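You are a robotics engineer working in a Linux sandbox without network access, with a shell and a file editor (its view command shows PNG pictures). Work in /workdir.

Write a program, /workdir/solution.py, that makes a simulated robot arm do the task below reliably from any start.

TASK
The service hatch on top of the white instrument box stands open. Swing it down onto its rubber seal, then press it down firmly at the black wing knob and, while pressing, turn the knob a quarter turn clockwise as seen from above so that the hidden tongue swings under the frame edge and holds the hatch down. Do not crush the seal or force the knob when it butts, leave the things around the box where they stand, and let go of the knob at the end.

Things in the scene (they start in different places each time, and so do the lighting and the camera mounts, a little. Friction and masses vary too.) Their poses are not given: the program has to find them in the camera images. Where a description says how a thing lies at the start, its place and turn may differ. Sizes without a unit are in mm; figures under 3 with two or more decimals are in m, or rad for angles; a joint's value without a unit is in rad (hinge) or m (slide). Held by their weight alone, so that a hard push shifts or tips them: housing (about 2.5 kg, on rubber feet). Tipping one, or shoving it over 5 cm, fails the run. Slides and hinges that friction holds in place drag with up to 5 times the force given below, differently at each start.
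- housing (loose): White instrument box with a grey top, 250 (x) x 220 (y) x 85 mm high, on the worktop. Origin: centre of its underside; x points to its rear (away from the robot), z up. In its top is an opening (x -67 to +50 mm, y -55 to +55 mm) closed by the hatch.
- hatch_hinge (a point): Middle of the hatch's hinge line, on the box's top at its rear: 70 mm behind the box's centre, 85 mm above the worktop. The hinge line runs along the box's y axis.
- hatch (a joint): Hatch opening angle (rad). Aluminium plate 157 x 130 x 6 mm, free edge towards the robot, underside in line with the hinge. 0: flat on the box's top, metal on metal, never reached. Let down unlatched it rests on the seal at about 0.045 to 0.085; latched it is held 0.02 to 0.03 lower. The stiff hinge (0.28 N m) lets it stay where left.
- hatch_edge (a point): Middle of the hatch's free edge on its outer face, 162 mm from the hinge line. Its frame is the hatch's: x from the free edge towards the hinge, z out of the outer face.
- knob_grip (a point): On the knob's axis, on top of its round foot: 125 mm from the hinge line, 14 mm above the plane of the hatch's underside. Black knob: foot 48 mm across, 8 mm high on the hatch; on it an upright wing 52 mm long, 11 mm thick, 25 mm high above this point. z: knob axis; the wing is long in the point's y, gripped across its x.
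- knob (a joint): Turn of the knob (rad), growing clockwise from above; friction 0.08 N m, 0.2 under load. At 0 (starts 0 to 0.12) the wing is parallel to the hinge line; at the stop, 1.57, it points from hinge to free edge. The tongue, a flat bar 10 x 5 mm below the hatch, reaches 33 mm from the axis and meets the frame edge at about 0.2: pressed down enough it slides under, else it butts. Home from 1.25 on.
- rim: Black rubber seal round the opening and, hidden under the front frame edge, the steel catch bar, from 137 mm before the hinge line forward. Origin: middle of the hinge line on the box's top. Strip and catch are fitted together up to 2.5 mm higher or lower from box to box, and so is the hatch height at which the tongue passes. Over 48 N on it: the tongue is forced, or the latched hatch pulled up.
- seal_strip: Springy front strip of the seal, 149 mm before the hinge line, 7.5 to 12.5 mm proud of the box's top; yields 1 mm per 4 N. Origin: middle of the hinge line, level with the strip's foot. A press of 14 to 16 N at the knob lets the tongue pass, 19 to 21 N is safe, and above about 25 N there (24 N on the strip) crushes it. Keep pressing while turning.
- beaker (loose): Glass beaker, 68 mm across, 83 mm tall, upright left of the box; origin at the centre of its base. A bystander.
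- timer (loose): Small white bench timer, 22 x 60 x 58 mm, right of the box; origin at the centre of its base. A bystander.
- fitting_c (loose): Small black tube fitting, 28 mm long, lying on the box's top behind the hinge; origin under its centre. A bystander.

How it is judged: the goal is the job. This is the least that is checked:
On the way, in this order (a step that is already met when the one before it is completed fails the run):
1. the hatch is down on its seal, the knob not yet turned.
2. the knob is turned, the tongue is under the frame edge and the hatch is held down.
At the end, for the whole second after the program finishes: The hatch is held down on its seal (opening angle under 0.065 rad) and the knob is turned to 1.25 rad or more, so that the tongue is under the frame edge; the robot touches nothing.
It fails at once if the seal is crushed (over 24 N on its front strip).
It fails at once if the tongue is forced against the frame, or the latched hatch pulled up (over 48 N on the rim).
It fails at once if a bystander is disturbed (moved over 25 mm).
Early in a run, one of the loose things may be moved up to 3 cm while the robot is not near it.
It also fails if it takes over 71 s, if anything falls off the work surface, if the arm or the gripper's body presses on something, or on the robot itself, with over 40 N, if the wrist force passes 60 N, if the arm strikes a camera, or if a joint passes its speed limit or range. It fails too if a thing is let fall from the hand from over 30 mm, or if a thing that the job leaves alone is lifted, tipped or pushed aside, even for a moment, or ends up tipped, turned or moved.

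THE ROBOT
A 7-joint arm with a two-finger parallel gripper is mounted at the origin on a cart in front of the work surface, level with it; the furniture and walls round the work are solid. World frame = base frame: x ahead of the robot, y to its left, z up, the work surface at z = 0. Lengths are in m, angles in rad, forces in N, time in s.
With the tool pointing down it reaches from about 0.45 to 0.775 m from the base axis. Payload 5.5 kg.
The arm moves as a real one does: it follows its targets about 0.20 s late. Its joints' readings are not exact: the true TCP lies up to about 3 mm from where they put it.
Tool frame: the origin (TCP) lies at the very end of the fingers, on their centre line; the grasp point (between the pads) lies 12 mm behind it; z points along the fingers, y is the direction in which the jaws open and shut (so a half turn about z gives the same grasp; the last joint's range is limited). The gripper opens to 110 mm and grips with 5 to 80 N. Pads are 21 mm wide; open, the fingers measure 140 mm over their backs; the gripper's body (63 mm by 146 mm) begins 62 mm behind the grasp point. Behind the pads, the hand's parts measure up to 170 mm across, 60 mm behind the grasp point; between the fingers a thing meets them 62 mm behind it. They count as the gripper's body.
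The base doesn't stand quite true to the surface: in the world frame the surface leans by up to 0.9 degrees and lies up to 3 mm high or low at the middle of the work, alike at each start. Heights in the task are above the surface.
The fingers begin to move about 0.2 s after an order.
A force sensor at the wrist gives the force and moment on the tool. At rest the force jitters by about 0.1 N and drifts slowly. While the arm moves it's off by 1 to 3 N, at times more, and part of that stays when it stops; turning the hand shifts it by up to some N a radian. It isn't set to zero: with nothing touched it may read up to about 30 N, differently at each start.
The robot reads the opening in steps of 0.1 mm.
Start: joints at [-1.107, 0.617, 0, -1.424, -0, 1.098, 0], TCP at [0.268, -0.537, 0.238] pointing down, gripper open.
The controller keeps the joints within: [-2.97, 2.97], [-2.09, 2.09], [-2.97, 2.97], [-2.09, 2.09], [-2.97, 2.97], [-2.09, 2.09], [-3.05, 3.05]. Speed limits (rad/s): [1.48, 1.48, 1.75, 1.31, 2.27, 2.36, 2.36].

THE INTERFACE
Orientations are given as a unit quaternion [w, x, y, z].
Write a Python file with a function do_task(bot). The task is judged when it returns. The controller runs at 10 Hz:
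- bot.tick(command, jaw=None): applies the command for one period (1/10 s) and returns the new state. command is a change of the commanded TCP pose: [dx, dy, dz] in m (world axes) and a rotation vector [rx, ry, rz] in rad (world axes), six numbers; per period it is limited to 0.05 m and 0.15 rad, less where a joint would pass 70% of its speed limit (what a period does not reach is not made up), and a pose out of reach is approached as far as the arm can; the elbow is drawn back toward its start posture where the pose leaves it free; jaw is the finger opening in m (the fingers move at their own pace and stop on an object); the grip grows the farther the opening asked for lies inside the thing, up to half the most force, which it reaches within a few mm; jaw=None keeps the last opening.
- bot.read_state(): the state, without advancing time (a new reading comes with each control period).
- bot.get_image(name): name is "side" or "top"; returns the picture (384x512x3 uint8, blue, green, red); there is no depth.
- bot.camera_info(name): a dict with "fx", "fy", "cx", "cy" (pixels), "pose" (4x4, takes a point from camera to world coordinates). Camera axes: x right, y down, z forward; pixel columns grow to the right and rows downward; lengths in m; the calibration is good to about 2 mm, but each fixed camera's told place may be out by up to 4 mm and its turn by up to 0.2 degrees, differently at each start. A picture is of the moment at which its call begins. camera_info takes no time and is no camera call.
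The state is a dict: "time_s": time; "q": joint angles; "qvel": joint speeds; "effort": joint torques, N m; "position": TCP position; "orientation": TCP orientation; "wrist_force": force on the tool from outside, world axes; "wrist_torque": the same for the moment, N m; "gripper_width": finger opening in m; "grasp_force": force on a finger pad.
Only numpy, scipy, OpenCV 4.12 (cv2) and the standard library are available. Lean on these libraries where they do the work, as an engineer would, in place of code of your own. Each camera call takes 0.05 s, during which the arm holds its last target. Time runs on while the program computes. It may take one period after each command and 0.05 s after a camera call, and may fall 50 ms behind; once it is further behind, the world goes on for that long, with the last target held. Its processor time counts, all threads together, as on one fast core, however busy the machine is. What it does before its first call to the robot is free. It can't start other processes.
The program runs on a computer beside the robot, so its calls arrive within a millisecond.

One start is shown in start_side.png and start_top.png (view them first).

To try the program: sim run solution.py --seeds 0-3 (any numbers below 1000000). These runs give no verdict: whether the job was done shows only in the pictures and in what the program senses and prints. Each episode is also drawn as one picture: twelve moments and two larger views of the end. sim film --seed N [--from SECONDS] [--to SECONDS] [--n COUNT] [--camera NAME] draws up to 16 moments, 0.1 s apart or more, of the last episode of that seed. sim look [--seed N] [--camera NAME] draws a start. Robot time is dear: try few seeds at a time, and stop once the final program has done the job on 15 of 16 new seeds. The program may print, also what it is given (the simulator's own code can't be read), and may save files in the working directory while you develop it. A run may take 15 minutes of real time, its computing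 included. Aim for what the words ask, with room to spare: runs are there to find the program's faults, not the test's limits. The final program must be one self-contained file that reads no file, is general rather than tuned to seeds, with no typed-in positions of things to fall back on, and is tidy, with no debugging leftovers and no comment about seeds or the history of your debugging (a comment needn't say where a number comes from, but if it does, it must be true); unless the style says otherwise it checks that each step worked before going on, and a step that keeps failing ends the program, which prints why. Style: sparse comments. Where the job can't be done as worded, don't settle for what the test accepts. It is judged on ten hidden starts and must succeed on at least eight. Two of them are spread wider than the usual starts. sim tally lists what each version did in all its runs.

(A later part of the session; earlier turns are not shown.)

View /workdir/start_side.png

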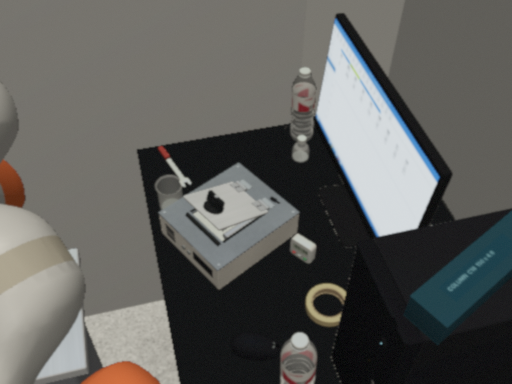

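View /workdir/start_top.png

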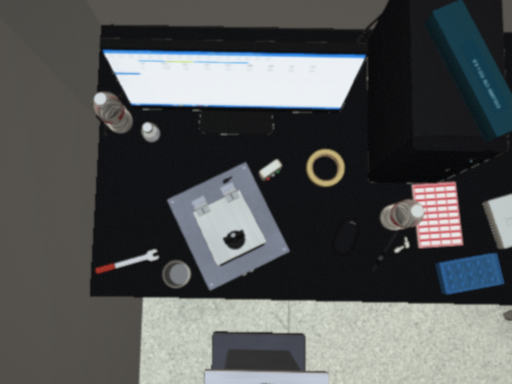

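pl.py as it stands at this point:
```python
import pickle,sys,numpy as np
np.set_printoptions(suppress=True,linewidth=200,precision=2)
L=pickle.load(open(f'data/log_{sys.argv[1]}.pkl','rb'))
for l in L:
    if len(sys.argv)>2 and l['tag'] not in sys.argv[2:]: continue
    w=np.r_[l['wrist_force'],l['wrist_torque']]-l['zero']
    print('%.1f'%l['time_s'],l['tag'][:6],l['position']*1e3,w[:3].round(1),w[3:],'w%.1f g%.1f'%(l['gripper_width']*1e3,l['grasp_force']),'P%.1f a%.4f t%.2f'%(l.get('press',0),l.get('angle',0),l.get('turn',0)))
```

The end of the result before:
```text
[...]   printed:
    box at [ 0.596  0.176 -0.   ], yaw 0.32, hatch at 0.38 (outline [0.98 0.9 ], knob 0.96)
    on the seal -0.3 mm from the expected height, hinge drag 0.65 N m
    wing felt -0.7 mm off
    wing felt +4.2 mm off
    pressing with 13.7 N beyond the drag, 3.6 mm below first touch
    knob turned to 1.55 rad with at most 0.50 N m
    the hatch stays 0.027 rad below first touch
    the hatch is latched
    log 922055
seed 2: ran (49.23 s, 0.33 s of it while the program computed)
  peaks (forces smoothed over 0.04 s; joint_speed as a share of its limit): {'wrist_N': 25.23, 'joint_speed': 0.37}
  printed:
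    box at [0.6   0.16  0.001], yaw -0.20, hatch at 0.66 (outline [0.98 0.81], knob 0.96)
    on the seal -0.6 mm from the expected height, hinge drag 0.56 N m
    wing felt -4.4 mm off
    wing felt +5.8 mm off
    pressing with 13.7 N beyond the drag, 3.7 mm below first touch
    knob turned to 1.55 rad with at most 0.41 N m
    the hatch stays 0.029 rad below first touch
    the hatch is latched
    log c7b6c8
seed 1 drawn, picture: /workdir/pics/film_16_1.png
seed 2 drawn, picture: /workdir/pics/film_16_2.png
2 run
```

```bash
cd /workdir; python3 pl.py c7b6c8 take_knob press latch release | tail -n 150 | awk 'NR<75 || NR%2==0 || NR>115'; echo;  python3 pl.py 922055 press latch release | awk 'NR%2==0'
```

```text
31.2 take_k [542.74 166.9  111.8 ] [ 0.4 -0.2 -0.3] [ 0.   -0.02  0.  ] w15.1 g0.0 P-4.0 a0.0650 t0.06
31.3 take_k [541.82 167.07 111.27] [ 0.5 -0.3 -0.1] [-0.01  0.   -0.01] w15.1 g0.0 P-3.5 a0.0650 t0.06
31.4 take_k [541.26 167.22 111.02] [0.3 0.1 0.1] [-0.   -0.   -0.01] w15.1 g0.0 P-4.0 a0.0650 t0.06
31.5 take_k [541.03 167.27 110.91] [ 0.2  0.1 -0.1] [-0.01  0.01 -0.02] w15.1 g0.0 P-4.2 a0.0650 t0.06
31.6 take_k [540.95 167.29 110.87] [ 0.2  0.4 -0.5] [-0.01 -0.   -0.01] w15.1 g0.0 P-4.6 a0.0650 t0.06
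31.7 take_k [540.91 167.3  110.85] [ 0.1  0.3 -0.1] [-0.01 -0.   -0.  ] w15.1 g0.0 P-4.5 a0.0650 t0.06
31.8 take_k [540.9  167.31 110.85] [ 0.3  0.2 -0.2] [-0.01 -0.01 -0.02] w15.1 g0.0 P-4.2 a0.0650 t0.06
31.9 take_k [540.89 167.3  110.85] [ 0.4  0.4 -0.4] [-0.02 -0.01 -0.  ] w15.1 g0.0 P-4.2 a0.0650 t0.06
32.0 take_k [540.89 167.3  110.85] [ 0.1  0.5 -0.3] [-0.01 -0.01 -0.01] w15.1 g0.0 P-4.8 a0.0650 t0.06
32.1 take_k [540.91 167.3  110.84] [-0.1 -0.1  0. ] [ 0.    0.01 -0.01] w15.1 g0.0 P-4.4 a0.0874 t0.06
32.2 take_k [541.03 167.28 110.75] [ 0.1 -0.2  0.2] [-0. -0.  0.] w15.1 g0.0 P-4.0 a0.0858 t0.06
32.3 take_k [541.14 167.27 110.59] [0.2 0.1 0.1] [0.01 0.   0.  ] w15.1 g0.0 P-4.0 a0.0842 t0.06
32.4 take_k [541.14 167.25 110.4 ] [-0.4 -0.1 -0. ] [ 0.  0. -0.] w15.1 g0.0 P-5.2 a0.0826 t0.06
32.5 take_k [541.13 167.26 110.21] [-0.3 -0.2  0. ] [0.   0.   0.01] w15.1 g0.0 P-4.9 a0.0810 t0.06
32.6 take_k [541.1  167.27 110.02] [-0.4 -0.5  0.4] [ 0.01 -0.    0.01] w15.1 g0.0 P-4.6 a0.0794 t0.06
32.7 take_k [541.06 167.27 109.82] [-0.4 -0.3  0.2] [0.01 0.   0.01] w15.1 g0.0 P-4.9 a0.0778 t0.06
32.8 take_k [541.03 167.28 109.62] [-0.4 -0.3  0.3] [ 0.01 -0.01  0.  ] w15.1 g0.0 P-4.8 a0.0762 t0.06
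32.9 take_k [540.99 167.29 109.43] [-0.5 -0.2  0.1] [0.01 0.01 0.01] w15.1 g0.0 P-5.2 a0.0746 t0.06
33.0 take_k [540.95 167.29 109.23] [-0.3 -0.2  0.2] [0.   0.01 0.  ] w15.1 g0.0 P-4.7 a0.0730 t0.06
33.1 take_k [540.92 167.3  109.03] [-0.3 -0.3  0.1] [0.   0.01 0.01] w15.1 g0.0 P-4.8 a0.0714 t0.06
33.2 take_k [540.88 167.31 108.83] [-0.5 -0.5  0.1] [0.01 0.   0.  ] w15.1 g0.0 P-5.1 a0.0698 t0.06
33.3 take_k [540.84 167.32 108.63] [-0.4 -0.2  0.4] [0.01 0.01 0.01] w15.1 g0.0 P-4.7 a0.0682 t0.06
33.4 take_k [540.81 167.32 108.43] [-0.1 -0.2  0.2] [-0.   -0.    0.01] w15.1 g0.0 P-4.5 a0.0666 t0.06
33.5 take_k [540.77 167.33 108.24] [-0.5 -0.2  0.3] [ 0.01 -0.    0.01] w15.1 g0.0 P-5.0 a0.0650 t0.06
33.6 take_k [540.74 167.34 108.04] [-0.6 -0.1  0.5] [0.01 0.01 0.01] w15.1 g0.0 P-4.9 a0.0634 t0.06
33.7 take_k [540.7  167.35 107.84] [-0.2 -0.4  0.2] [0.01 0.01 0.01] w15.1 g0.0 P-4.4 a0.0618 t0.06
33.8 take_k [540.67 167.35 107.64] [-0.3 -0.4  0.5] [0.   0.   0.01] w15.1 g0.0 P-4.5 a0.0602 t0.06
33.9 take_k [540.63 167.36 107.45] [-0.1 -0.6  0.1] [ 0.   -0.    0.01] w15.1 g0.0 P-4.3 a0.0586 t0.06
34.0 take_k [540.6  167.37 107.25] [ 0.  -0.3  0.2] [ 0.01 -0.    0.  ] w15.1 g0.0 P-4.1 a0.0570 t0.06
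34.1 take_k [540.57 167.37 107.05] [ 0.  -0.5  0.3] [ 0.01 -0.    0.01] w15.1 g0.0 P-4.0 a0.0554 t0.06
34.2 take_k [540.53 167.38 106.85] [ 0.1 -0.5 -0. ] [0.01 0.01 0.01] w15.1 g0.0 P-4.0 a0.0538 t0.06
34.3 take_k [540.5  167.39 106.66] [ 0.2 -0.4  0.9] [-0.02 -0.01  0.01] w15.1 g0.3 P-3.4 a0.0522 t0.06
34.4 take_k [540.52 167.39 106.52] [ 0.  -0.6  3.8] [-0.11  0.04  0.  ] w14.9 g1.8 P-0.7 a0.0506 t0.06
34.5 take_k [540.55 167.36 106.41] [-0.8 -1.   6.4] [-0.18  0.17 -0.01] w14.9 g3.2 P1.3 a0.0506 t0.06
34.6 take_k [540.54 167.37 106.31] [-1.1 -0.7  6.4] [-0.23  0.15  0.  ] w14.9 g3.2 P0.4 a0.0506 t0.06
34.7 take_k [540.81 167.33 106.3 ] [ 3.1 -1.5  3.1] [-0.31 -0.7   0.02] w13.2 g1.7 P-1.4 a0.0506 t0.06
34.8 take_k [540.77 167.34 106.28] [ 2.8 -1.5  3.3] [-0.25 -0.63  0.02] w12.6 g1.7 P-1.3 a0.0506 t0.06
34.9 take_k [540.78 167.33 106.26] [ 3.  -1.4  3. ] [-0.25 -0.69  0.04] w11.9 g1.7 P-1.6 a0.0506 t0.06
35.0 take_k [540.85 167.31 106.26] [ 3.5 -1.5  2.6] [-0.26 -0.79  0.02] w11.4 g2.0 P-1.7 a0.0506 t0.06
35.1 take_k [540.92 167.28 106.26] [ 3.6 -1.4  2.6] [-0.27 -0.86 -0.18] w11.0 g15.0 P-2.3 a0.0506 t0.06
35.2 take_k [540.93 167.27 106.26] [ 3.2 -1.2  2.7] [-0.25 -0.81 -0.33] w10.9 g33.3 P-2.5 a0.0506 t0.06
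35.3 take_k [540.93 167.27 106.25] [ 3.  -1.   3.2] [-0.2  -0.69 -0.33] w10.9 g40.0 P-1.6 a0.0506 t0.06
35.4 take_k [540.93 167.27 106.25] [ 2.  -0.9  3.5] [-0.17 -0.59 -0.34] w10.9 g40.0 P-2.3 a0.0506 t0.06
35.5 take_k [540.94 167.26 106.25] [ 1.6 -0.5  3.9] [-0.15 -0.53 -0.33] w10.9 g40.0 P-2.2 a0.0506 t0.06
35.6 take_k [540.95 167.26 106.24] [ 1.5 -0.7  4.1] [-0.13 -0.46 -0.32] w10.9 g40.0 P-1.6 a0.0506 t0.06
35.7 take_k [540.95 167.26 106.24] [ 1.3 -0.8  4.1] [-0.12 -0.42 -0.33] w10.9 g40.0 P-1.5 a0.0506 t0.06
35.8 take_k [540.96 167.26 106.24] [ 1.2 -0.4  4.3] [-0.1  -0.38 -0.34] w10.9 g40.0 P-1.3 a0.0506 t0.06
35.9 take_k [540.97 167.25 106.24] [ 1.2 -0.5  4.4] [-0.08 -0.35 -0.33] w10.9 g40.0 P-1.0 a0.0506 t0.06
36.0 press [541.   167.26 106.23] [ 1.4 -0.5  4.9] [-0.07 -0.33 -0.32] w10.9 g40.0 P-0.0 a0.0486 t0.06
36.1 press [541.01 167.24 106.18] [ 0.6 -0.7  7.8] [-0.14 -0.22 -0.32] w10.9 g40.0 P1.9 a0.0466 t0.06
36.2 press [541.01 167.25 106.09] [-0.2 -1.  12.1] [-0.19  0.05 -0.32] w10.9 g40.1 P6.8 a0.0446 t0.06
36.3 press [540.99 167.26 105.93] [-0.6 -0.9 12.9] [-0.21  0.13 -0.32] w10.9 g40.1 P7.3 a0.0431 t0.06
36.4 press [540.97 167.27 105.74] [-0.9 -1.4 13.7] [-0.21  0.15 -0.32] w10.9 g40.1 P8.0 a0.0417 t0.06
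36.5 press [540.94 167.27 105.57] [-0.7 -1.3 14.9] [-0.21  0.2  -0.31] w10.9 g40.1 P9.8 a0.0404 t0.06
36.6 press [540.92 167.26 105.42] [-0.8 -1.4 15.2] [-0.2   0.21 -0.32] w10.9 g40.1 P9.9 a0.0395 t0.06
36.7 press [540.9  167.27 105.3 ] [-0.7 -1.1 15.9] [-0.19  0.22 -0.32] w10.9 g40.1 P10.9 a0.0386 t0.06
36.8 press [540.88 167.26 105.19] [-0.5 -1.1 16.1] [-0.18  0.23 -0.32] w10.9 g40.1 P11.5 a0.0380 t0.06
36.9 press [540.86 167.26 105.1 ] [-0.6 -0.9 16.6] [-0.16  0.23 -0.33] w10.9 g40.1 P11.7 a0.0375 t0.06
37.0 press [540.85 167.26 105.03] [-0.5 -0.9 17.1] [-0.14  0.22 -0.33] w10.9 g40.1 P12.5 a0.0370 t0.06
37.1 press [540.84 167.26 104.97] [-0.1 -0.7 17.3] [-0.13  0.2  -0.32] w10.9 g40.1 P13.1 a0.0367 t0.06
37.2 press [540.83 167.26 104.93] [-0.4 -0.6 17.3] [-0.12  0.2  -0.33] w10.9 g40.1 P12.5 a0.0365 t0.06
37.3 press [540.82 167.25 104.89] [-0.1 -0.5 17.5] [-0.12  0.19 -0.33] w10.9 g40.1 P13.1 a0.0362 t0.06
37.4 press [540.81 167.25 104.87] [-0.3 -0.4 17.5] [-0.1   0.19 -0.33] w10.9 g40.1 P12.7 a0.0360 t0.06
37.5 press [540.81 167.25 104.84] [-0.2 -0.6 17.8] [-0.1   0.17 -0.33] w10.9 g40.1 P13.0 a0.0357 t0.06
37.6 press [540.8  167.25 104.81] [ 0.  -0.4 18. ] [-0.1   0.17 -0.34] w10.9 g40.1 P13.7 a0.0355 t0.06
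37.7 press [540.79 167.25 104.79] [-0.2 -0.4 18. ] [-0.09  0.15 -0.33] w10.9 g40.1 P13.2 a0.0354 t0.06
37.8 press [540.79 167.24 104.77] [ 0.2 -0.4 18. ] [-0.08  0.14 -0.33] w10.9 g40.1 P13.7 a0.0353 t0.06
37.9 press [540.79 167.25 104.76] [ 0.2 -0.3 18.2] [-0.09  0.13 -0.33] w10.9 g40.1 P13.9 a0.0352 t0.06
38.0 press [540.78 167.25 104.75] [ 0.1 -0.6 18.1] [-0.07  0.13 -0.33] w10.9 g40.1 P13.7 a0.0352 t0.06
38.1 latch [540.77 167.26 104.74] [ 0.3 -0.2 18.1] [-0.05  0.12 -0.31] w10.9 g40.0 P13.9 a0.0352 t0.07
38.2 latch [540.78 167.28 104.74] [ 0.2 -0.6 18.3] [0.03 0.09 0.  ] w10.9 g39.9 P13.9 a0.0352 t0.08
38.3 latch [540.78 167.29 104.74] [ 0.2 -0.2 18.4] [-0.01  0.06  0.34] w10.9 g40.0 P13.6 a0.0352 t0.10
38.4 latch [540.77 167.29 104.75] [ 0.5 -0.7 18.1] [-0.01  0.06  0.35] w10.9 g40.0 P14.0 a0.0352 t0.11
38.5 latch [540.76 167.29 104.75] [ 0.3 -0.2 17.8] [-0.02  0.07  0.35] w10.9 g40.0 P13.2 a0.0352 t0.12
38.7 latch [540.76 167.27 104.75] [-0.2 -0.1 18.2] [-0.03  0.08  0.35] w10.9 g40.0 P12.8 a0.0352 t0.14
38.9 latch [540.76 167.28 104.75] [ 0.6 -0.7 18.1] [-0.05  0.04  0.34] w10.9 g40.0 P13.9 a0.0352 t0.17
39.1 latch [540.77 167.26 104.75] [ 0.9 -0.3 17.8] [-0.06  0.01  0.34] w10.9 g40.0 P13.8 a0.0352 t0.19
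39.3 latch [540.77 167.26 104.75] [ 0.5 -1.1 17.6] [-0.06 -0.02  0.35] w10.9 g40.0 P13.0 a0.0352 t0.22
39.5 latch [540.78 167.26 104.75] [ 0.8 -0.1 17.3] [-0.04 -0.04  0.35] w10.9 g40.0 P12.8 a0.0352 t0.24
39.7 latch [540.78 167.24 104.72] [ 0.7 -0.6 16.3] [-0.02 -0.15  0.36] w10.9 g40.0 P11.0 a0.0352 t0.26
39.9 latch [540.77 167.23 104.67] [ 0.7 -0.2 14.2] [-0.   -0.28  0.36] w10.9 g40.1 P7.8 a0.0352 t0.29
40.1 latch [540.77 167.21 104.62] [ 1.6 -0.8 12.6] [ 0.01 -0.38  0.38] w10.9 g40.1 P7.4 a0.0352 t0.31
40.3 latch [540.77 167.2  104.59] [ 1.6 -0.4 11.2] [ 0.04 -0.46  0.39] w10.9 g40.1 P5.4 a0.0352 t0.34
40.5 latch [540.78 167.19 104.56] [ 1.2 -0.3 10.1] [ 0.07 -0.5   0.38] w10.9 g40.1 P3.4 a0.0352 t0.36
40.7 latch [540.78 167.18 104.52] [ 1.8 -0.   9.7] [ 0.07 -0.56  0.39] w10.9 g40.1 P3.5 a0.0352 t0.44
40.9 latch [540.8  167.16 104.47] [2.4 0.2 7.1] [ 0.04 -0.66  0.4 ] w10.9 g40.1 P1.2 a0.0352 t0.52
41.1 latch [540.81 167.14 104.43] [1.6 0.2 6.7] [-0.01 -0.73  0.39] w10.9 g40.1 P-1.2 a0.0352 t0.60
41.3 latch [540.82 167.11 104.39] [ 1.7 -0.1  5.5] [-0.07 -0.78  0.39] w10.9 g40.1 P-2.4 a0.0352 t0.68
41.5 latch [540.84 167.09 104.36] [ 2.  -1.7  4.4] [-0.13 -0.83  0.39] w10.9 g40.1 P-2.8 a0.0352 t0.76
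41.7 latch [540.85 167.06 104.33] [ 0.8 -0.   3.6] [-0.17 -0.85  0.4 ] w10.9 g40.1 P-6.7 a0.0352 t0.84
41.9 latch [540.86 167.04 104.3 ] [1.  0.1 2.9] [-0.22 -0.87  0.4 ] w10.9 g40.1 P-7.1 a0.0352 t0.92
42.1 latch [540.86 167.01 104.27] [ 0.6 -0.7  1.7] [-0.28 -0.9   0.41] w10.9 g40.0 P-9.0 a0.0352 t1.00
42.3 latch [540.87 166.99 104.24] [ 1.1 -0.9  1.9] [-0.34 -0.92  0.4 ] w10.9 g40.0 P-8.2 a0.0352 t1.08
42.5 latch [540.82 166.96 104.24] [ 0.6 -0.3  2.2] [-0.4  -0.64  0.4 ] w10.9 g40.1 P-6.9 a0.0352 t1.16
42.7 latch [540.82 166.94 104.22] [-0.2 -0.2  0.9] [-0.45 -0.65  0.4 ] w10.9 g40.1 P-9.7 a0.0352 t1.24
42.8 latch [540.83 166.94 104.21] [ 0.4 -0.6  1. ] [-0.45 -0.66  0.39] w10.9 g40.1 P-8.5 a0.0352 t1.28
42.9 latch [540.83 166.93 104.2 ] [ 0.5 -0.9  1.8] [-0.47 -0.34  0.35] w10.9 g40.0 P-4.9 a0.0352 t1.32
43.0 latch [540.79 166.92 104.21] [ 0.4 -1.   1.6] [-0.49 -0.48  0.39] w10.9 g40.1 P-6.5 a0.0352 t1.36
43.1 latch [540.79 166.91 104.2 ] [-0.7 -0.7  3. ] [-0.51 -0.27  0.4 ] w10.9 g40.1 P-5.5 a0.0352 t1.40
43.2 latch [540.77 166.9  104.2 ] [ 0.6 -0.2  1.6] [-0.51 -0.28  0.38] w10.9 g40.3 P-4.7 a0.0352 t1.44
43.3 latch [540.76 166.9  104.2 ] [0.  0.2 1.6] [-0.51 -0.33  0.38] w10.9 g40.4 P-6.4 a0.0352 t1.48
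43.4 latch [540.76 166.89 104.2 ] [0.7 0.5 1. ] [-0.53 -0.33  0.38] w10.9 g40.4 P-5.9 a0.0352 t1.52
43.5 latch [540.75 166.89 104.2 ] [-0.3 -0.4  2.2] [-0.55 -0.26  0.38] w10.9 g40.3 P-5.6 a0.0352 t1.55
43.6 latch [540.75 166.89 104.19] [ 0.4 -0.4  1.6] [-0.58 -0.27  0.37] w10.9 g40.3 P-5.0 a0.0352 t1.55
43.7 latch [540.77 166.87 104.19] [ 0.4 -0.3  1.4] [-0.6  -0.3   0.36] w10.9 g40.5 P-5.7 a0.0352 t1.55
43.8 latch [540.77 166.86 104.19] [ 0.7 -0.3  1.4] [-0.6  -0.31  0.38] w10.9 g40.6 P-5.2 a0.0352 t1.55
43.9 latch [540.77 166.87 104.18] [ 0.6 -0.6  1. ] [-0.56 -0.31  0.36] w10.9 g40.4 P-5.6 a0.0352 t1.55
44.0 releas [540.77 166.87 104.19] [ 0.6 -0.5  0.8] [-0.56 -0.32  0.37] w10.9 g40.6 P-5.9 a0.0368 t1.55
44.1 releas [540.73 166.86 104.23] [ 0.5 -0.4 -1.5] [-0.54 -0.3   0.35] w10.9 g40.3 P-8.0 a0.0384 t1.55
44.2 releas [540.72 167.   104.44] [0.2 0.6 0.6] [ 0.06  0.23 -0.05] w13.6 g0.5 P-1.8 a0.0400 t1.55
44.3 releas [540.7  166.87 104.55] [ 0.1 -0.2 -0. ] [-0.1   0.27 -0.05] w13.9 g0.0 P-2.2 a0.0416 t1.55
44.4 releas [540.72 166.83 104.73] [-0.2 -0.2  0.2] [-0.1   0.25 -0.05] w14.0 g0.0 P-2.7 a0.0432 t1.55
44.5 releas [540.75 166.83 104.93] [-0.2 -0.5  0.2] [-0.09  0.26 -0.05] w14.0 g0.0 P-2.7 a0.0448 t1.55
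44.6 releas [540.78 166.82 105.12] [ 0. -0. -0.] [-0.1   0.26 -0.04] w14.0 g0.0 P-2.5 a0.0464 t1.55
44.7 releas [540.82 166.81 105.32] [0.1 0.1 0.1] [-0.1   0.25 -0.05] w14.0 g0.0 P-2.4 a0.0480 t1.55
44.8 releas [540.85 166.8  105.52] [-0.2 -0.   0.1] [-0.1   0.25 -0.05] w14.0 g0.0 P-3.0 a0.0496 t1.55
44.9 releas [540.88 166.79 105.72] [-0.4 -0.6 -0.1] [-0.11  0.25 -0.05] w14.0 g0.0 P-3.3 a0.0512 t1.55
45.0 releas [540.91 166.79 105.92] [-0.4 -0.4  0.2] [-0.1   0.25 -0.04] w14.0 g0.0 P-3.1 a0.0528 t1.55
45.1 releas [540.94 166.78 106.12] [0.1 0.1 0.2] [-0.11  0.24 -0.04] w14.0 g0.0 P-2.5 a0.0544 t1.55
45.2 releas [540.96 166.77 106.32] [-0.5 -0.4  0.3] [-0.11  0.24 -0.04] w14.0 g0.0 P-3.2 a0.0560 t1.55
45.3 releas [541.   166.76 106.51] [-0.4 -0.1  0. ] [-0.11  0.24 -0.05] w14.0 g0.0 P-3.5 a0.0576 t1.55
45.4 releas [541.03 166.75 106.72] [-0.2 -0.   0. ] [-0.11  0.25 -0.06] w14.0 g0.0 P-2.9 a0.0592 t1.55
45.5 releas [541.06 166.75 106.91] [-0.1 -0.5 -0.1] [-0.1   0.25 -0.05] w14.0 g0.0 P-2.8 a0.0608 t1.55
45.6 releas [541.08 166.74 107.11] [-0.  -0.4  0.2] [-0.1   0.24 -0.04] w14.0 g0.0 P-2.4 a0.0624 t1.55
45.7 releas [541.11 166.73 107.31] [ 0.2 -0.7 -0.4] [-0.1   0.23 -0.05] w14.0 g0.0 P-2.5 a0.0640 t1.55
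45.8 releas [541.15 166.72 107.51] [-0.1 -0.2 -0.2] [-0.11  0.23 -0.04] w14.0 g0.0 P-3.2 a0.0656 t1.55
45.9 releas [541.18 166.7  107.71] [-0.1 -0.1 -0.1] [-0.11  0.24 -0.05] w14.0 g0.0 P-3.0 a0.0672 t1.55
46.0 releas [541.22 166.69 107.9 ] [-0.  -0.5  0.1] [-0.11  0.23 -0.05] w14.0 g0.0 P-2.6 a0.0688 t1.55
46.1 releas [541.25 166.68 108.1 ] [-0.  -0.3  0.1] [-0.11  0.22 -0.05] w14.0 g0.0 P-2.7 a0.0704 t1.55

36.3 press [541.76 157.11 105.67] [0.5 0.2 6.4] [ 0.09 -0.18  0.3 ] w10.9 g39.9 P0.0 a0.0498 t0.06
36.5 press [541.75 157.12 105.46] [-0.8 -0.2 12.8] [0.01 0.24 0.31] w10.9 g39.8 P6.8 a0.0460 t0.06
36.7 press [541.7  157.1  105.07] [-1.  -0.4 14.8] [-0.01  0.31  0.31] w10.9 g39.8 P8.7 a0.0431 t0.06
36.9 press [541.65 157.08 104.76] [-1.2 -0.7 15.8] [-0.03  0.33  0.3 ] w10.9 g39.8 P9.5 a0.0411 t0.06
37.1 press [541.61 157.06 104.54] [-0.9 -0.6 17.1] [-0.04  0.33  0.3 ] w10.9 g39.8 P11.2 a0.0394 t0.06
37.3 press [541.58 157.04 104.38] [-0.8 -0.5 17.5] [-0.04  0.29  0.3 ] w10.9 g39.8 P11.7 a0.0384 t0.06
37.5 press [541.56 157.03 104.26] [-0.1 -0.3 17.7] [-0.02  0.26  0.3 ] w10.9 g39.8 P12.9 a0.0376 t0.06
37.7 press [541.54 157.02 104.19] [-0.1 -0.2 18. ] [0.   0.24 0.3 ] w10.9 g39.8 P13.1 a0.0372 t0.06
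37.9 press [541.53 157.01 104.14] [ 0.2 -0.2 18.3] [0.01 0.22 0.3 ] w10.9 g39.8 P13.7 a0.0370 t0.06
38.1 press [541.52 157.01 104.12] [ 0.1  0.1 18.3] [0.03 0.2  0.31] w10.9 g39.8 P13.4 a0.0368 t0.06
38.3 press [541.52 157.01 104.1 ] [ 0.3 -0.  18.5] [0.04 0.19 0.31] w10.9 g39.8 P13.8 a0.0366 t0.06
38.5 press [541.51 157.01 104.08] [ 0.3 -0.1 18.4] [0.04 0.18 0.31] w10.9 g39.8 P13.7 a0.0365 t0.06
38.7 latch [541.5  157.03 104.07] [ 0.3  0.7 18.4] [0.11 0.18 0.31] w10.9 g39.8 P14.0 a0.0365 t0.08
38.9 latch [541.5  157.02 104.08] [ 0.2  0.3 18.3] [0.09 0.17 0.3 ] w10.9 g39.8 P13.4 a0.0365 t0.11
39.1 latch [541.49 157.02 104.08] [-0.1  0.5 18.4] [0.07 0.16 0.31] w10.9 g39.8 P12.9 a0.0365 t0.13
39.3 latch [541.48 157.02 104.08] [-0.3  0.2 18.6] [0.06 0.15 0.32] w10.9 g39.8 P12.7 a0.0365 t0.16
39.5 latch [541.48 157.02 104.08] [ 0.1  0.5 18.5] [0.05 0.1  0.32] w10.9 g39.8 P13.0 a0.0365 t0.18
39.7 latch [541.48 157.02 104.08] [ 0.5  0.2 18.6] [0.03 0.05 0.31] w10.9 g39.8 P13.4 a0.0365 t0.20
39.9 latch [541.49 157.02 104.09] [ 0.1 -0.3 18.2] [0.03 0.01 0.32] w10.9 g39.8 P11.7 a0.0365 t0.23
40.1 latch [541.5  157.02 104.09] [ 0.4 -0.5 18.1] [ 0.04 -0.02  0.36] w10.9 g39.8 P11.6 a0.0365 t0.25
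40.3 latch [541.49 157.   104.06] [ 1.2  0.4 16.6] [ 0.08 -0.13  0.34] w10.9 g39.8 P11.3 a0.0365 t0.28
40.5 latch [541.48 156.98 104.01] [ 1.5  0.  14.7] [ 0.1  -0.24  0.37] w10.9 g39.8 P9.0 a0.0365 t0.30
40.7 latch [541.48 156.98 103.97] [ 1.8 -0.4 13.3] [ 0.11 -0.33  0.39] w10.9 g39.9 P7.2 a0.0365 t0.32
40.9 latch [541.48 156.96 103.93] [ 1.5  0.3 12.6] [ 0.14 -0.37  0.39] w10.9 g39.9 P6.1 a0.0365 t0.35
41.1 latch [541.49 156.95 103.9 ] [ 2.  -0.2 11.6] [ 0.17 -0.38  0.4 ] w10.9 g39.9 P5.6 a0.0365 t0.40
41.3 latch [541.49 156.93 103.85] [ 2.5  0.3 10.4] [ 0.17 -0.45  0.4 ] w10.9 g39.9 P5.1 a0.0365 t0.48
41.5 latch [541.51 156.91 103.81] [ 1.6 -0.7  9.3] [ 0.17 -0.51  0.42] w10.9 g39.9 P1.5 a0.0365 t0.56
41.7 latch [541.53 156.89 103.77] [1.1 0.2 7.7] [ 0.17 -0.56  0.43] w10.9 g39.9 P-0.6 a0.0365 t0.64
41.9 latch [541.54 156.88 103.75] [ 1.8 -1.1  7.1] [ 0.19 -0.6   0.45] w10.9 g39.9 P-1.1 a0.0365 t0.72
42.1 latch [541.56 156.85 103.73] [ 1.1 -0.9  6.5] [ 0.18 -0.65  0.45] w10.9 g40.0 P-3.3 a0.0365 t0.80
42.3 latch [541.57 156.84 103.71] [ 2.3 -0.7  6.4] [ 0.18 -0.69  0.47] w10.9 g40.0 P-1.4 a0.0365 t0.88
42.5 latch [541.58 156.82 103.68] [ 1.6 -0.8  4.7] [ 0.19 -0.72  0.47] w10.9 g40.0 P-4.4 a0.0365 t0.96
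42.7 latch [541.6  156.8  103.66] [ 1.3 -0.4  4.5] [ 0.16 -0.75  0.48] w10.9 g40.0 P-5.0 a0.0365 t1.04
42.9 latch [541.61 156.79 103.64] [ 1.2 -0.5  3.3] [ 0.14 -0.79  0.49] w10.9 g40.0 P-6.7 a0.0365 t1.12
43.1 latch [541.62 156.76 103.62] [ 1.  -1.1  2.9] [ 0.12 -0.82  0.5 ] w10.9 g40.0 P-8.0 a0.0365 t1.20
43.3 latch [541.62 156.72 103.61] [ 0.4 -0.4  3.5] [-0.06 -0.74  0.5 ] w10.9 g40.0 P-6.9 a0.0365 t1.28
43.5 latch [541.63 156.71 103.6 ] [ 0.4 -0.9  3.6] [-0.21 -0.68  0.51] w10.9 g40.0 P-6.2 a0.0365 t1.36
43.7 latch [541.62 156.67 103.6 ] [ 0.6 -1.5  3.6] [-0.18 -0.72  0.51] w10.9 g40.0 P-6.6 a0.0365 t1.44
43.9 latch [541.62 156.65 103.58] [ 0.3 -1.2  3.6] [-0.3  -0.62  0.51] w10.9 g40.0 P-6.0 a0.0365 t1.52
44.1 latch [541.61 156.64 103.58] [ 0.6 -1.2  3.2] [-0.28 -0.67  0.5 ] w10.9 g40.0 P-6.3 a0.0365 t1.55
44.3 latch [541.65 156.62 103.58] [ 0.7 -0.4  2. ] [-0.28 -0.76  0.51] w10.9 g40.0 P-7.4 a0.0365 t1.55
44.5 releas [541.65 156.61 103.58] [ 0.8 -0.4  1.8] [-0.21 -0.78  0.49] w10.9 g40.0 P-7.7 a0.0381 t1.55
44.7 releas [541.43 156.81 103.77] [-0.2  1.6  1.6] [0.32 0.13 0.1 ] w13.6 g1.0 P-3.0 a0.0413 t1.55
44.9 releas [541.51 156.59 104.06] [ 0.6 -0.7 -0.1] [-0.08 -0.03  0.11] w14.0 g0.0 P-4.6 a0.0445 t1.55
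45.1 releas [541.58 156.61 104.45] [ 0.3 -0.3 -0. ] [-0.07 -0.03  0.1 ] w14.0 g0.0 P-4.9 a0.0477 t1.55
45.3 releas [541.65 156.61 104.85] [ 0.6 -0.1  0.4] [-0.06 -0.02  0.11] w14.0 g0.0 P-3.9 a0.0509 t1.55
45.5 releas [541.73 156.63 105.25] [ 0.8 -0.4  0.1] [-0.06 -0.04  0.1 ] w14.0 g0.0 P-4.1 a0.0541 t1.55
45.7 releas [541.8  156.64 105.64] [ 0.6 -0.7  0.1] [-0.06 -0.05  0.11] w14.0 g0.0 P-4.7 a0.0573 t1.55
45.9 releas [541.89 156.65 106.04] [ 0.4 -0.9 -0.1] [-0.06 -0.05  0.11] w14.0 g0.0 P-5.3 a0.0605 t1.55
46.1 releas [541.97 156.65 106.44] [ 0.1 -0.2 -0. ] [-0.06 -0.04  0.12] w14.0 g0.0 P-5.3 a0.0637 t1.55
46.3 releas [542.04 156.65 106.83] [ 0.5 -0.4  0. ] [-0.05 -0.05  0.1 ] w14.0 g0.0 P-4.8 a0.0669 t1.55
46.5 releas [542.12 156.66 107.23] [ 0.3 -0.2  0.5] [-0.05 -0.06  0.11] w14.0 g0.0 P-4.6 a0.0701 t1.55
```

```bash
cd /workdir; python3 pl.py c7b6c8 swing_down | head -40; cat > pk.py <<'E'
import pickle,sys,numpy as np,itertools
for h in sys.argv[1:]:
    L=pickle.load(open(f'data/log_{h}.pkl','rb'));o=h
    for t,g in itertools.groupby(L,key=lambda l:l['tag']):
        F=np.array([l['wrist_force']-l['zero'][:3] for l in g])
        o+=' | %s %.0f/%.0f'%(t[:5],np.linalg.norm(F[:,:2],axis=1).max(),F[:,2].max())
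    print(o)
E
python3 pk.py c7b6c8 922055
```

```text
8.6 swing_ [591.85 161.21 187.82] [ 0.2 -0.2  0.1] [ 0.   -0.02 -0.  ] w80.0 g0.0 P0.5 a0.0650 t0.06
8.7 swing_ [591.12 161.35 187.15] [ 0.7 -0.1 -0.8] [-0.   -0.01 -0.  ] w80.0 g0.0 P1.2 a0.0650 t0.06
8.8 swing_ [589.78 161.63 185.92] [-0.  -0.4  0.2] [ 0.   -0.01 -0.  ] w80.0 g0.0 P0.2 a0.0650 t0.06
8.9 swing_ [588.2  161.94 184.41] [ 0.2  0.4 -0.5] [-0.    0.01 -0.  ] w80.0 g0.0 P0.1 a0.0650 t0.06
9.0 swing_ [586.55 162.28 182.78] [-0.5  0.2 -0.5] [-0.01  0.01  0.  ] w80.0 g0.0 P-1.5 a0.0650 t0.06
9.1 swing_ [584.88 162.61 181.09] [-0.  -0.5 -0.7] [-0.01 -0.    0.01] w80.0 g0.0 P-0.3 a0.0650 t0.06
9.2 swing_ [583.23 162.94 179.35] [ 0.3  0.4 -0.5] [-0.    0.01 -0.  ] w80.0 g0.0 P0.2 a0.0650 t0.06
9.3 swing_ [581.6  163.27 177.58] [ 0.3  0.1 -0.2] [-0.    0.01 -0.  ] w80.0 g0.0 P0.5 a0.0650 t0.06
9.4 swing_ [580.   163.59 175.78] [0.6 0.8 0.4] [ 0.01  0.   -0.  ] w80.0 g0.0 P1.4 a0.0650 t0.06
9.5 swing_ [578.44 163.9  173.94] [ 0.1 -0.4  0.2] [-0.05 -0.07  0.02] w80.0 g0.5 P0.0 a0.0650 t0.06
9.6 swing_ [577.11 164.17 172.27] [ 1.2 -1.1  4.5] [-0.36 -0.15  0.06] w80.0 g2.2 P5.0 a0.0650 t0.06
9.7 swing_ [575.58 164.47 170.4 ] [ 0.9 -1.3  4.4] [-0.39 -0.06  0.05] w80.0 g2.2 P5.0 a0.0650 t0.06
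9.8 swing_ [574.08 164.76 168.48] [ 0.7 -0.8  4.6] [-0.41  0.02  0.04] w80.0 g2.2 P5.0 a0.0650 t0.06
9.9 swing_ [572.61 165.04 166.54] [ 0.  -1.4  4.6] [-0.43  0.08  0.03] w80.0 g2.2 P4.2 a0.0650 t0.06
10.0 swing_ [571.17 165.31 164.58] [-0.4 -0.3  5.7] [-0.43  0.12  0.02] w80.0 g2.2 P4.0 a0.0650 t0.06
10.1 swing_ [569.77 165.57 162.59] [-0.2 -1.4  5.1] [-0.44  0.17  0.01] w80.0 g2.2 P5.0 a0.0650 t0.06
10.2 swing_ [568.4  165.83 160.58] [-0.9 -1.5  5.3] [-0.46  0.19  0.01] w80.0 g2.2 P3.8 a0.0650 t0.06
10.3 swing_ [567.07 166.08 158.55] [-0.3 -1.1  4.9] [-0.46  0.22 -0.  ] w80.0 g2.2 P4.9 a0.0650 t0.06
10.4 swing_ [565.77 166.32 156.5 ] [-0.8 -1.2  5.4] [-0.47  0.23 -0.01] w80.0 g2.2 P4.4 a0.0650 t0.06
10.5 swing_ [564.51 166.55 154.42] [-0.8 -0.9  4.7] [-0.47  0.25 -0.01] w80.0 g2.2 P3.8 a0.0650 t0.06
10.6 swing_ [563.29 166.77 152.32] [-0.8 -1.1  4.1] [-0.48  0.27 -0.02] w80.0 g2.2 P3.7 a0.0650 t0.06
10.7 swing_ [562.1  166.99 150.19] [-0.9 -1.   4.8] [-0.49  0.27 -0.02] w80.0 g2.2 P4.1 a0.0650 t0.06
10.8 swing_ [560.95 167.2  148.05] [-1.2 -1.9  5.1] [-0.49  0.28 -0.01] w80.0 g2.2 P4.1 a0.0650 t0.06
10.9 swing_ [559.85 167.4  145.88] [-1.  -1.5  4.9] [-0.51  0.29 -0.02] w80.0 g2.1 P4.2 a0.0650 t0.06
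11.0 swing_ [558.78 167.59 143.7 ] [-1.  -1.5  4.8] [-0.5   0.29 -0.01] w80.0 g2.1 P4.4 a0.0650 t0.06
11.1 swing_ [557.77 167.77 141.5 ] [-0.8 -1.1  4.6] [-0.51  0.24 -0.  ] w80.0 g2.1 P4.0 a0.0650 t0.06
11.2 swing_ [556.78 167.95 139.28] [-1.  -1.4  4.6] [-0.52  0.23  0.  ] w80.0 g2.1 P3.7 a0.0650 t0.06
11.3 swing_ [555.84 168.11 137.04] [-1.3 -1.7  4. ] [-0.52  0.23 -0.01] w80.0 g2.1 P2.7 a0.0650 t0.06
11.4 swing_ [554.93 168.27 134.78] [-0.6 -0.9  4.6] [-0.54  0.23  0.  ] w80.0 g2.1 P4.5 a0.0650 t0.06
11.5 swing_ [554.06 168.42 132.51] [-0.5 -1.6  4. ] [-0.53  0.23  0.  ] w80.0 g2.1 P4.3 a0.0650 t0.06
11.6 swing_ [553.24 168.56 130.22] [-0.8 -1.2  3.9] [-0.56  0.21  0.  ] w80.0 g2.1 P3.3 a0.0650 t0.06
11.7 swing_ [552.46 168.69 127.91] [-0.5 -1.3  4.4] [-0.55  0.23  0.01] w80.0 g2.1 P4.6 a0.0650 t0.06
11.8 swing_ [551.73 168.82 125.6 ] [-0.5 -2.1  4.6] [-0.56  0.23  0.  ] w80.0 g2.1 P5.2 a0.0650 t0.06
11.9 swing_ [551.04 168.93 123.27] [-0.5 -1.7  4.7] [-0.57  0.22  0.01] w80.0 g2.1 P5.1 a0.0650 t0.06
12.0 swing_ [550.38 169.04 120.92] [-0.4 -2.1  4.1] [-0.58  0.23  0.01] w80.0 g2.1 P4.9 a0.0650 t0.06
12.1 swing_ [549.78 169.13 118.64] [-0.3 -1.6  3. ] [-0.59  0.19  0.02] w80.0 g2.0 P3.5 a0.0650 t0.06
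12.2 swing_ [549.4  169.19 117.1 ] [ 0.3 -2.2  3.9] [-0.57  0.14  0.02] w80.0 g2.0 P5.5 a0.0650 t0.06
12.3 swing_ [549.19 169.21 116.23] [ 0.1 -1.8  3.8] [-0.56  0.13  0.03] w80.0 g2.0 P4.7 a0.0650 t0.06
12.4 swing_ [549.06 169.22 115.65] [-0.3 -1.9  4.1] [-0.55  0.13  0.02] w80.0 g2.0 P4.2 a0.0650 t0.06
12.5 swing_ [548.96 169.23 115.18] [-0.2 -1.8  3.7] [-0.52  0.13  0.02] w80.0 g2.0 P4.1 a0.0650 t0.06
c7b6c8 | shut_ 4/2 | swing 2/12 | take_ 0/0 | feel_ 2/0 | take_ 7/2 | feel_ 1/1 | take_ 19/18 | press 2/18 | latch 3/18 | relea 1/1 | let_g 1/1 |  1/1
922055 | shut_ 3/3 | swing 2/12 | take_ 1/-0 | feel_ 3/1 | take_ 5/1 | feel_ 2/1 | take_ 7/9 | press 1/18 | latch 3/19 | relea 2/2 | let_g 1/1 |  1/1
Exception ignored on flushing sys.stdout:
BrokenPipeError: [Errno 32] Broken pipe
```

```bash
cd /workdir; python3 pl.py c7b6c8 | awk '$1>20.5 && $1<24 || $1>29.5 && $1<31.5'
```

```text
20.6 feel_w [547.59 170.08 113.46] [-0.2  0.1  0.1] [0.   0.   0.01] w71.8 g0.0 P-4.8 a0.0650 t0.06
20.7 feel_w [547.59 170.07 113.46] [-0.2 -0.1 -0.4] [ 0.   -0.01  0.01] w71.0 g0.0 P-5.3 a0.0650 t0.06
20.8 feel_w [547.59 170.08 113.46] [ 0.  -0.  -0.3] [ 0.   -0.01  0.01] w70.3 g0.0 P-4.7 a0.0650 t0.06
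20.9 feel_w [547.59 170.08 113.46] [ 0.2  0.2 -0.1] [ 0.   -0.01  0.  ] w69.7 g0.0 P-4.4 a0.0650 t0.06
21.0 feel_w [547.59 170.08 113.46] [ 0.   0.1 -0.3] [-0.01 -0.    0.  ] w68.9 g0.0 P-4.8 a0.0650 t0.06
21.1 feel_w [547.59 170.08 113.46] [-0.2 -0.  -0. ] [-0.    0.    0.01] w68.3 g0.0 P-4.8 a0.0650 t0.06
21.2 feel_w [547.59 170.07 113.46] [-0.1  0.2 -0.1] [-0.   -0.01 -0.  ] w67.6 g0.0 P-4.9 a0.0650 t0.06
21.3 feel_w [547.59 170.08 113.46] [-0.1  0.1  0.1] [-0.    0.01  0.  ] w66.8 g0.0 P-4.5 a0.0650 t0.06
21.4 feel_w [547.59 170.07 113.46] [-0.   0.1 -0.2] [ 0.01 -0.    0.  ] w66.2 g0.0 P-4.6 a0.0650 t0.06
21.5 feel_w [547.59 170.07 113.46] [ 0.   0.1 -0.1] [-0.  0.  0.] w65.5 g0.0 P-4.5 a0.0650 t0.06
21.6 feel_w [547.59 170.07 113.46] [ 0.   0.  -0.2] [0. 0. 0.] w64.7 g0.0 P-4.6 a0.0650 t0.06
21.7 feel_w [547.59 170.08 113.46] [ 0.1  0.2 -0.2] [-0. -0.  0.] w64.1 g0.0 P-4.6 a0.0650 t0.06
21.8 feel_w [547.59 170.08 113.46] [ 0.1  0.  -0.3] [-0. -0. -0.] w63.3 g0.0 P-4.5 a0.0650 t0.06
21.9 feel_w [547.59 170.07 113.46] [-0.  -0.1 -0.1] [ 0. -0.  0.] w62.6 g0.0 P-4.6 a0.0650 t0.06
22.0 feel_w [547.59 170.07 113.46] [ 0.1  0.1 -0.1] [ 0. -0.  0.] w62.0 g0.0 P-4.5 a0.0650 t0.06
22.1 feel_w [547.59 170.08 113.46] [-0.  -0.1 -0.1] [-0.01 -0.    0.  ] w61.2 g0.0 P-4.6 a0.0650 t0.06
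22.2 feel_w [547.56 169.96 113.45] [-0.3 -1.8  0.3] [-0.36  0.09  0.03] w60.5 g0.9 P-4.0 a0.0650 t0.06
22.3 take_k [547.54 169.79 113.44] [-0.8 -4.1  1.2] [-0.83  0.2   0.06] w59.9 g2.1 P-3.1 a0.0650 t0.06
22.4 take_k [547.5  169.6  113.44] [-1.5 -6.7  2. ] [-1.31  0.32  0.1 ] w59.2 g3.3 P-2.5 a0.0650 t0.06
22.5 take_k [547.59 170.02 113.54] [-0.1 -0.4 -0.4] [ 0.01 -0.01  0.01] w67.2 g0.0 P-4.9 a0.0650 t0.06
22.6 take_k [547.6  169.87 114.54] [-0.1 -0.1 -0.4] [ 0.01 -0.01 -0.  ] w68.4 g0.0 P-4.9 a0.0650 t0.06
22.7 take_k [547.68 169.41 117.54] [-0.3 -0.1 -0.2] [ 0.01 -0.   -0.  ] w68.5 g0.0 P-5.1 a0.0650 t0.06
22.8 take_k [547.88 168.6  122.57] [-1.  -0.  -0.8] [0.   0.   0.01] w68.5 g0.0 P-7.0 a0.0650 t0.06
22.9 take_k [548.14 167.63 128.72] [-0.1 -0.8 -0.2] [-0.  0.  0.] w68.5 g0.0 P-4.5 a0.0650 t0.06
23.0 take_k [548.38 166.68 134.61] [-0.4 -0.6  0.5] [ 0. -0.  0.] w68.5 g0.0 P-4.7 a0.0650 t0.06
23.1 take_k [548.54 166.01 138.86] [-0.5 -0.6  1.2] [-0.   -0.    0.01] w68.5 g0.0 P-4.3 a0.0650 t0.06
23.2 take_k [548.59 165.66 141.02] [ 0.5 -0.1  0.5] [-0.01 -0.01  0.  ] w68.5 g0.0 P-3.0 a0.0650 t0.06
23.3 take_k [548.59 165.51 141.88] [0.3 0.1 0.4] [-0.   -0.01  0.  ] w68.5 g0.0 P-3.7 a0.0650 t0.06
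23.4 take_k [548.58 165.45 142.2 ] [ 0.3 -0.3  0.1] [ 0.   -0.02  0.  ] w68.5 g0.0 P-3.8 a0.0650 t0.06
23.5 take_k [548.57 165.43 142.32] [ 0.4 -0.2 -0.1] [-0.01 -0.02  0.  ] w68.5 g0.0 P-3.7 a0.0650 t0.06
23.6 take_k [548.56 165.42 142.35] [ 0.1 -0.2  0.2] [-0.   -0.02  0.  ] w68.5 g0.0 P-4.2 a0.0650 t0.06
23.7 take_k [548.55 165.41 142.36] [0.7 0.1 0.7] [-0.01 -0.04  0.02] w68.5 g0.0 P-2.7 a0.0650 t0.06
23.8 take_k [548.54 165.41 142.36] [ 0.2 -0.6  0.5] [-0.01 -0.05  0.01] w68.5 g0.0 P-3.7 a0.0650 t0.06
23.9 take_k [548.54 165.41 142.35] [-0.9 -0.9 -0.8] [-0.02 -0.07  0.02] w68.5 g0.0 P-7.3 a0.0650 t0.06
29.6 feel_w [546.73 165.78 113.46] [-0.  0. -0.] [ 0.01  0.   -0.  ] w30.3 g0.0 P-4.5 a0.0650 t0.06
29.7 feel_w [546.73 165.78 113.46] [-0.1 -0.1  0.1] [ 0.    0.   -0.01] w29.6 g0.0 P-4.5 a0.0650 t0.06
29.8 feel_w [546.73 165.78 113.46] [ 0.  -0.1  0.3] [-0.01  0.   -0.  ] w28.8 g0.0 P-4.2 a0.0650 t0.06
29.9 feel_w [546.73 165.78 113.46] [-0.1  0.  -0.1] [-0.   -0.   -0.01] w28.2 g0.0 P-4.7 a0.0650 t0.06
30.0 feel_w [546.73 165.78 113.46] [ 0.  -0.   0.2] [-0.  0.  0.] w27.5 g0.0 P-4.3 a0.0650 t0.06
30.1 feel_w [546.73 165.78 113.46] [ 0.2 -0.2  0.2] [ 0. -0. -0.] w26.7 g0.0 P-3.9 a0.0650 t0.06
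30.2 feel_w [546.73 165.78 113.46] [-0.1 -0.1  0.2] [-0.01  0.01 -0.01] w26.1 g0.0 P-4.3 a0.0650 t0.06
30.3 feel_w [546.73 165.78 113.46] [ 0.  -0.3  0.3] [-0.01 -0.   -0.  ] w25.4 g0.0 P-4.1 a0.0650 t0.06
30.4 feel_w [546.73 165.78 113.46] [-0.1  0.   0.2] [-0.    0.01 -0.01] w24.6 g0.0 P-4.4 a0.0650 t0.06
30.5 feel_w [546.73 165.78 113.46] [-0.  0.  0.] [-0.   -0.01  0.  ] w24.0 g0.0 P-4.6 a0.0650 t0.06
30.6 feel_w [546.73 165.78 113.46] [-0.3 -0.   0. ] [-0.   -0.01 -0.01] w23.3 g0.0 P-5.1 a0.0650 t0.06
30.7 feel_w [546.65 165.8  113.45] [-1.1  0.3  0.7] [ 0.06  0.25 -0.01] w22.5 g0.7 P-4.0 a0.0650 t0.06
30.8 take_k [546.47 165.85 113.43] [-3.5  0.8  2.1] [ 0.13  0.68 -0.03] w21.9 g1.8 P-3.9 a0.0650 t0.06
30.9 take_k [546.15 165.95 113.35] [-3.3  0.4  4.1] [ 0.12  0.71 -0.02] w21.2 g1.9 P-1.5 a0.0650 t0.06
31.0 take_k [544.37 166.45 113.05] [-18.9   3.5  17.8] [ 0.68  3.93 -0.09] w16.0 g10.1 P6.1 a0.0650 t0.06
31.1 take_k [543.49 166.71 112.54] [-9.9  1.8 10.6] [ 0.36  2.08 -0.06] w15.3 g5.4 P2.5 a0.0650 t0.06
31.2 take_k [542.74 166.9  111.8 ] [ 0.4 -0.2 -0.3] [ 0.   -0.02  0.  ] w15.1 g0.0 P-4.0 a0.0650 t0.06
31.3 take_k [541.82 167.07 111.27] [ 0.5 -0.3 -0.1] [-0.01  0.   -0.01] w15.1 g0.0 P-3.5 a0.0650 t0.06
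31.4 take_k [541.26 167.22 111.02] [0.3 0.1 0.1] [-0.   -0.   -0.01] w15.1 g0.0 P-4.0 a0.0650 t0.06
```

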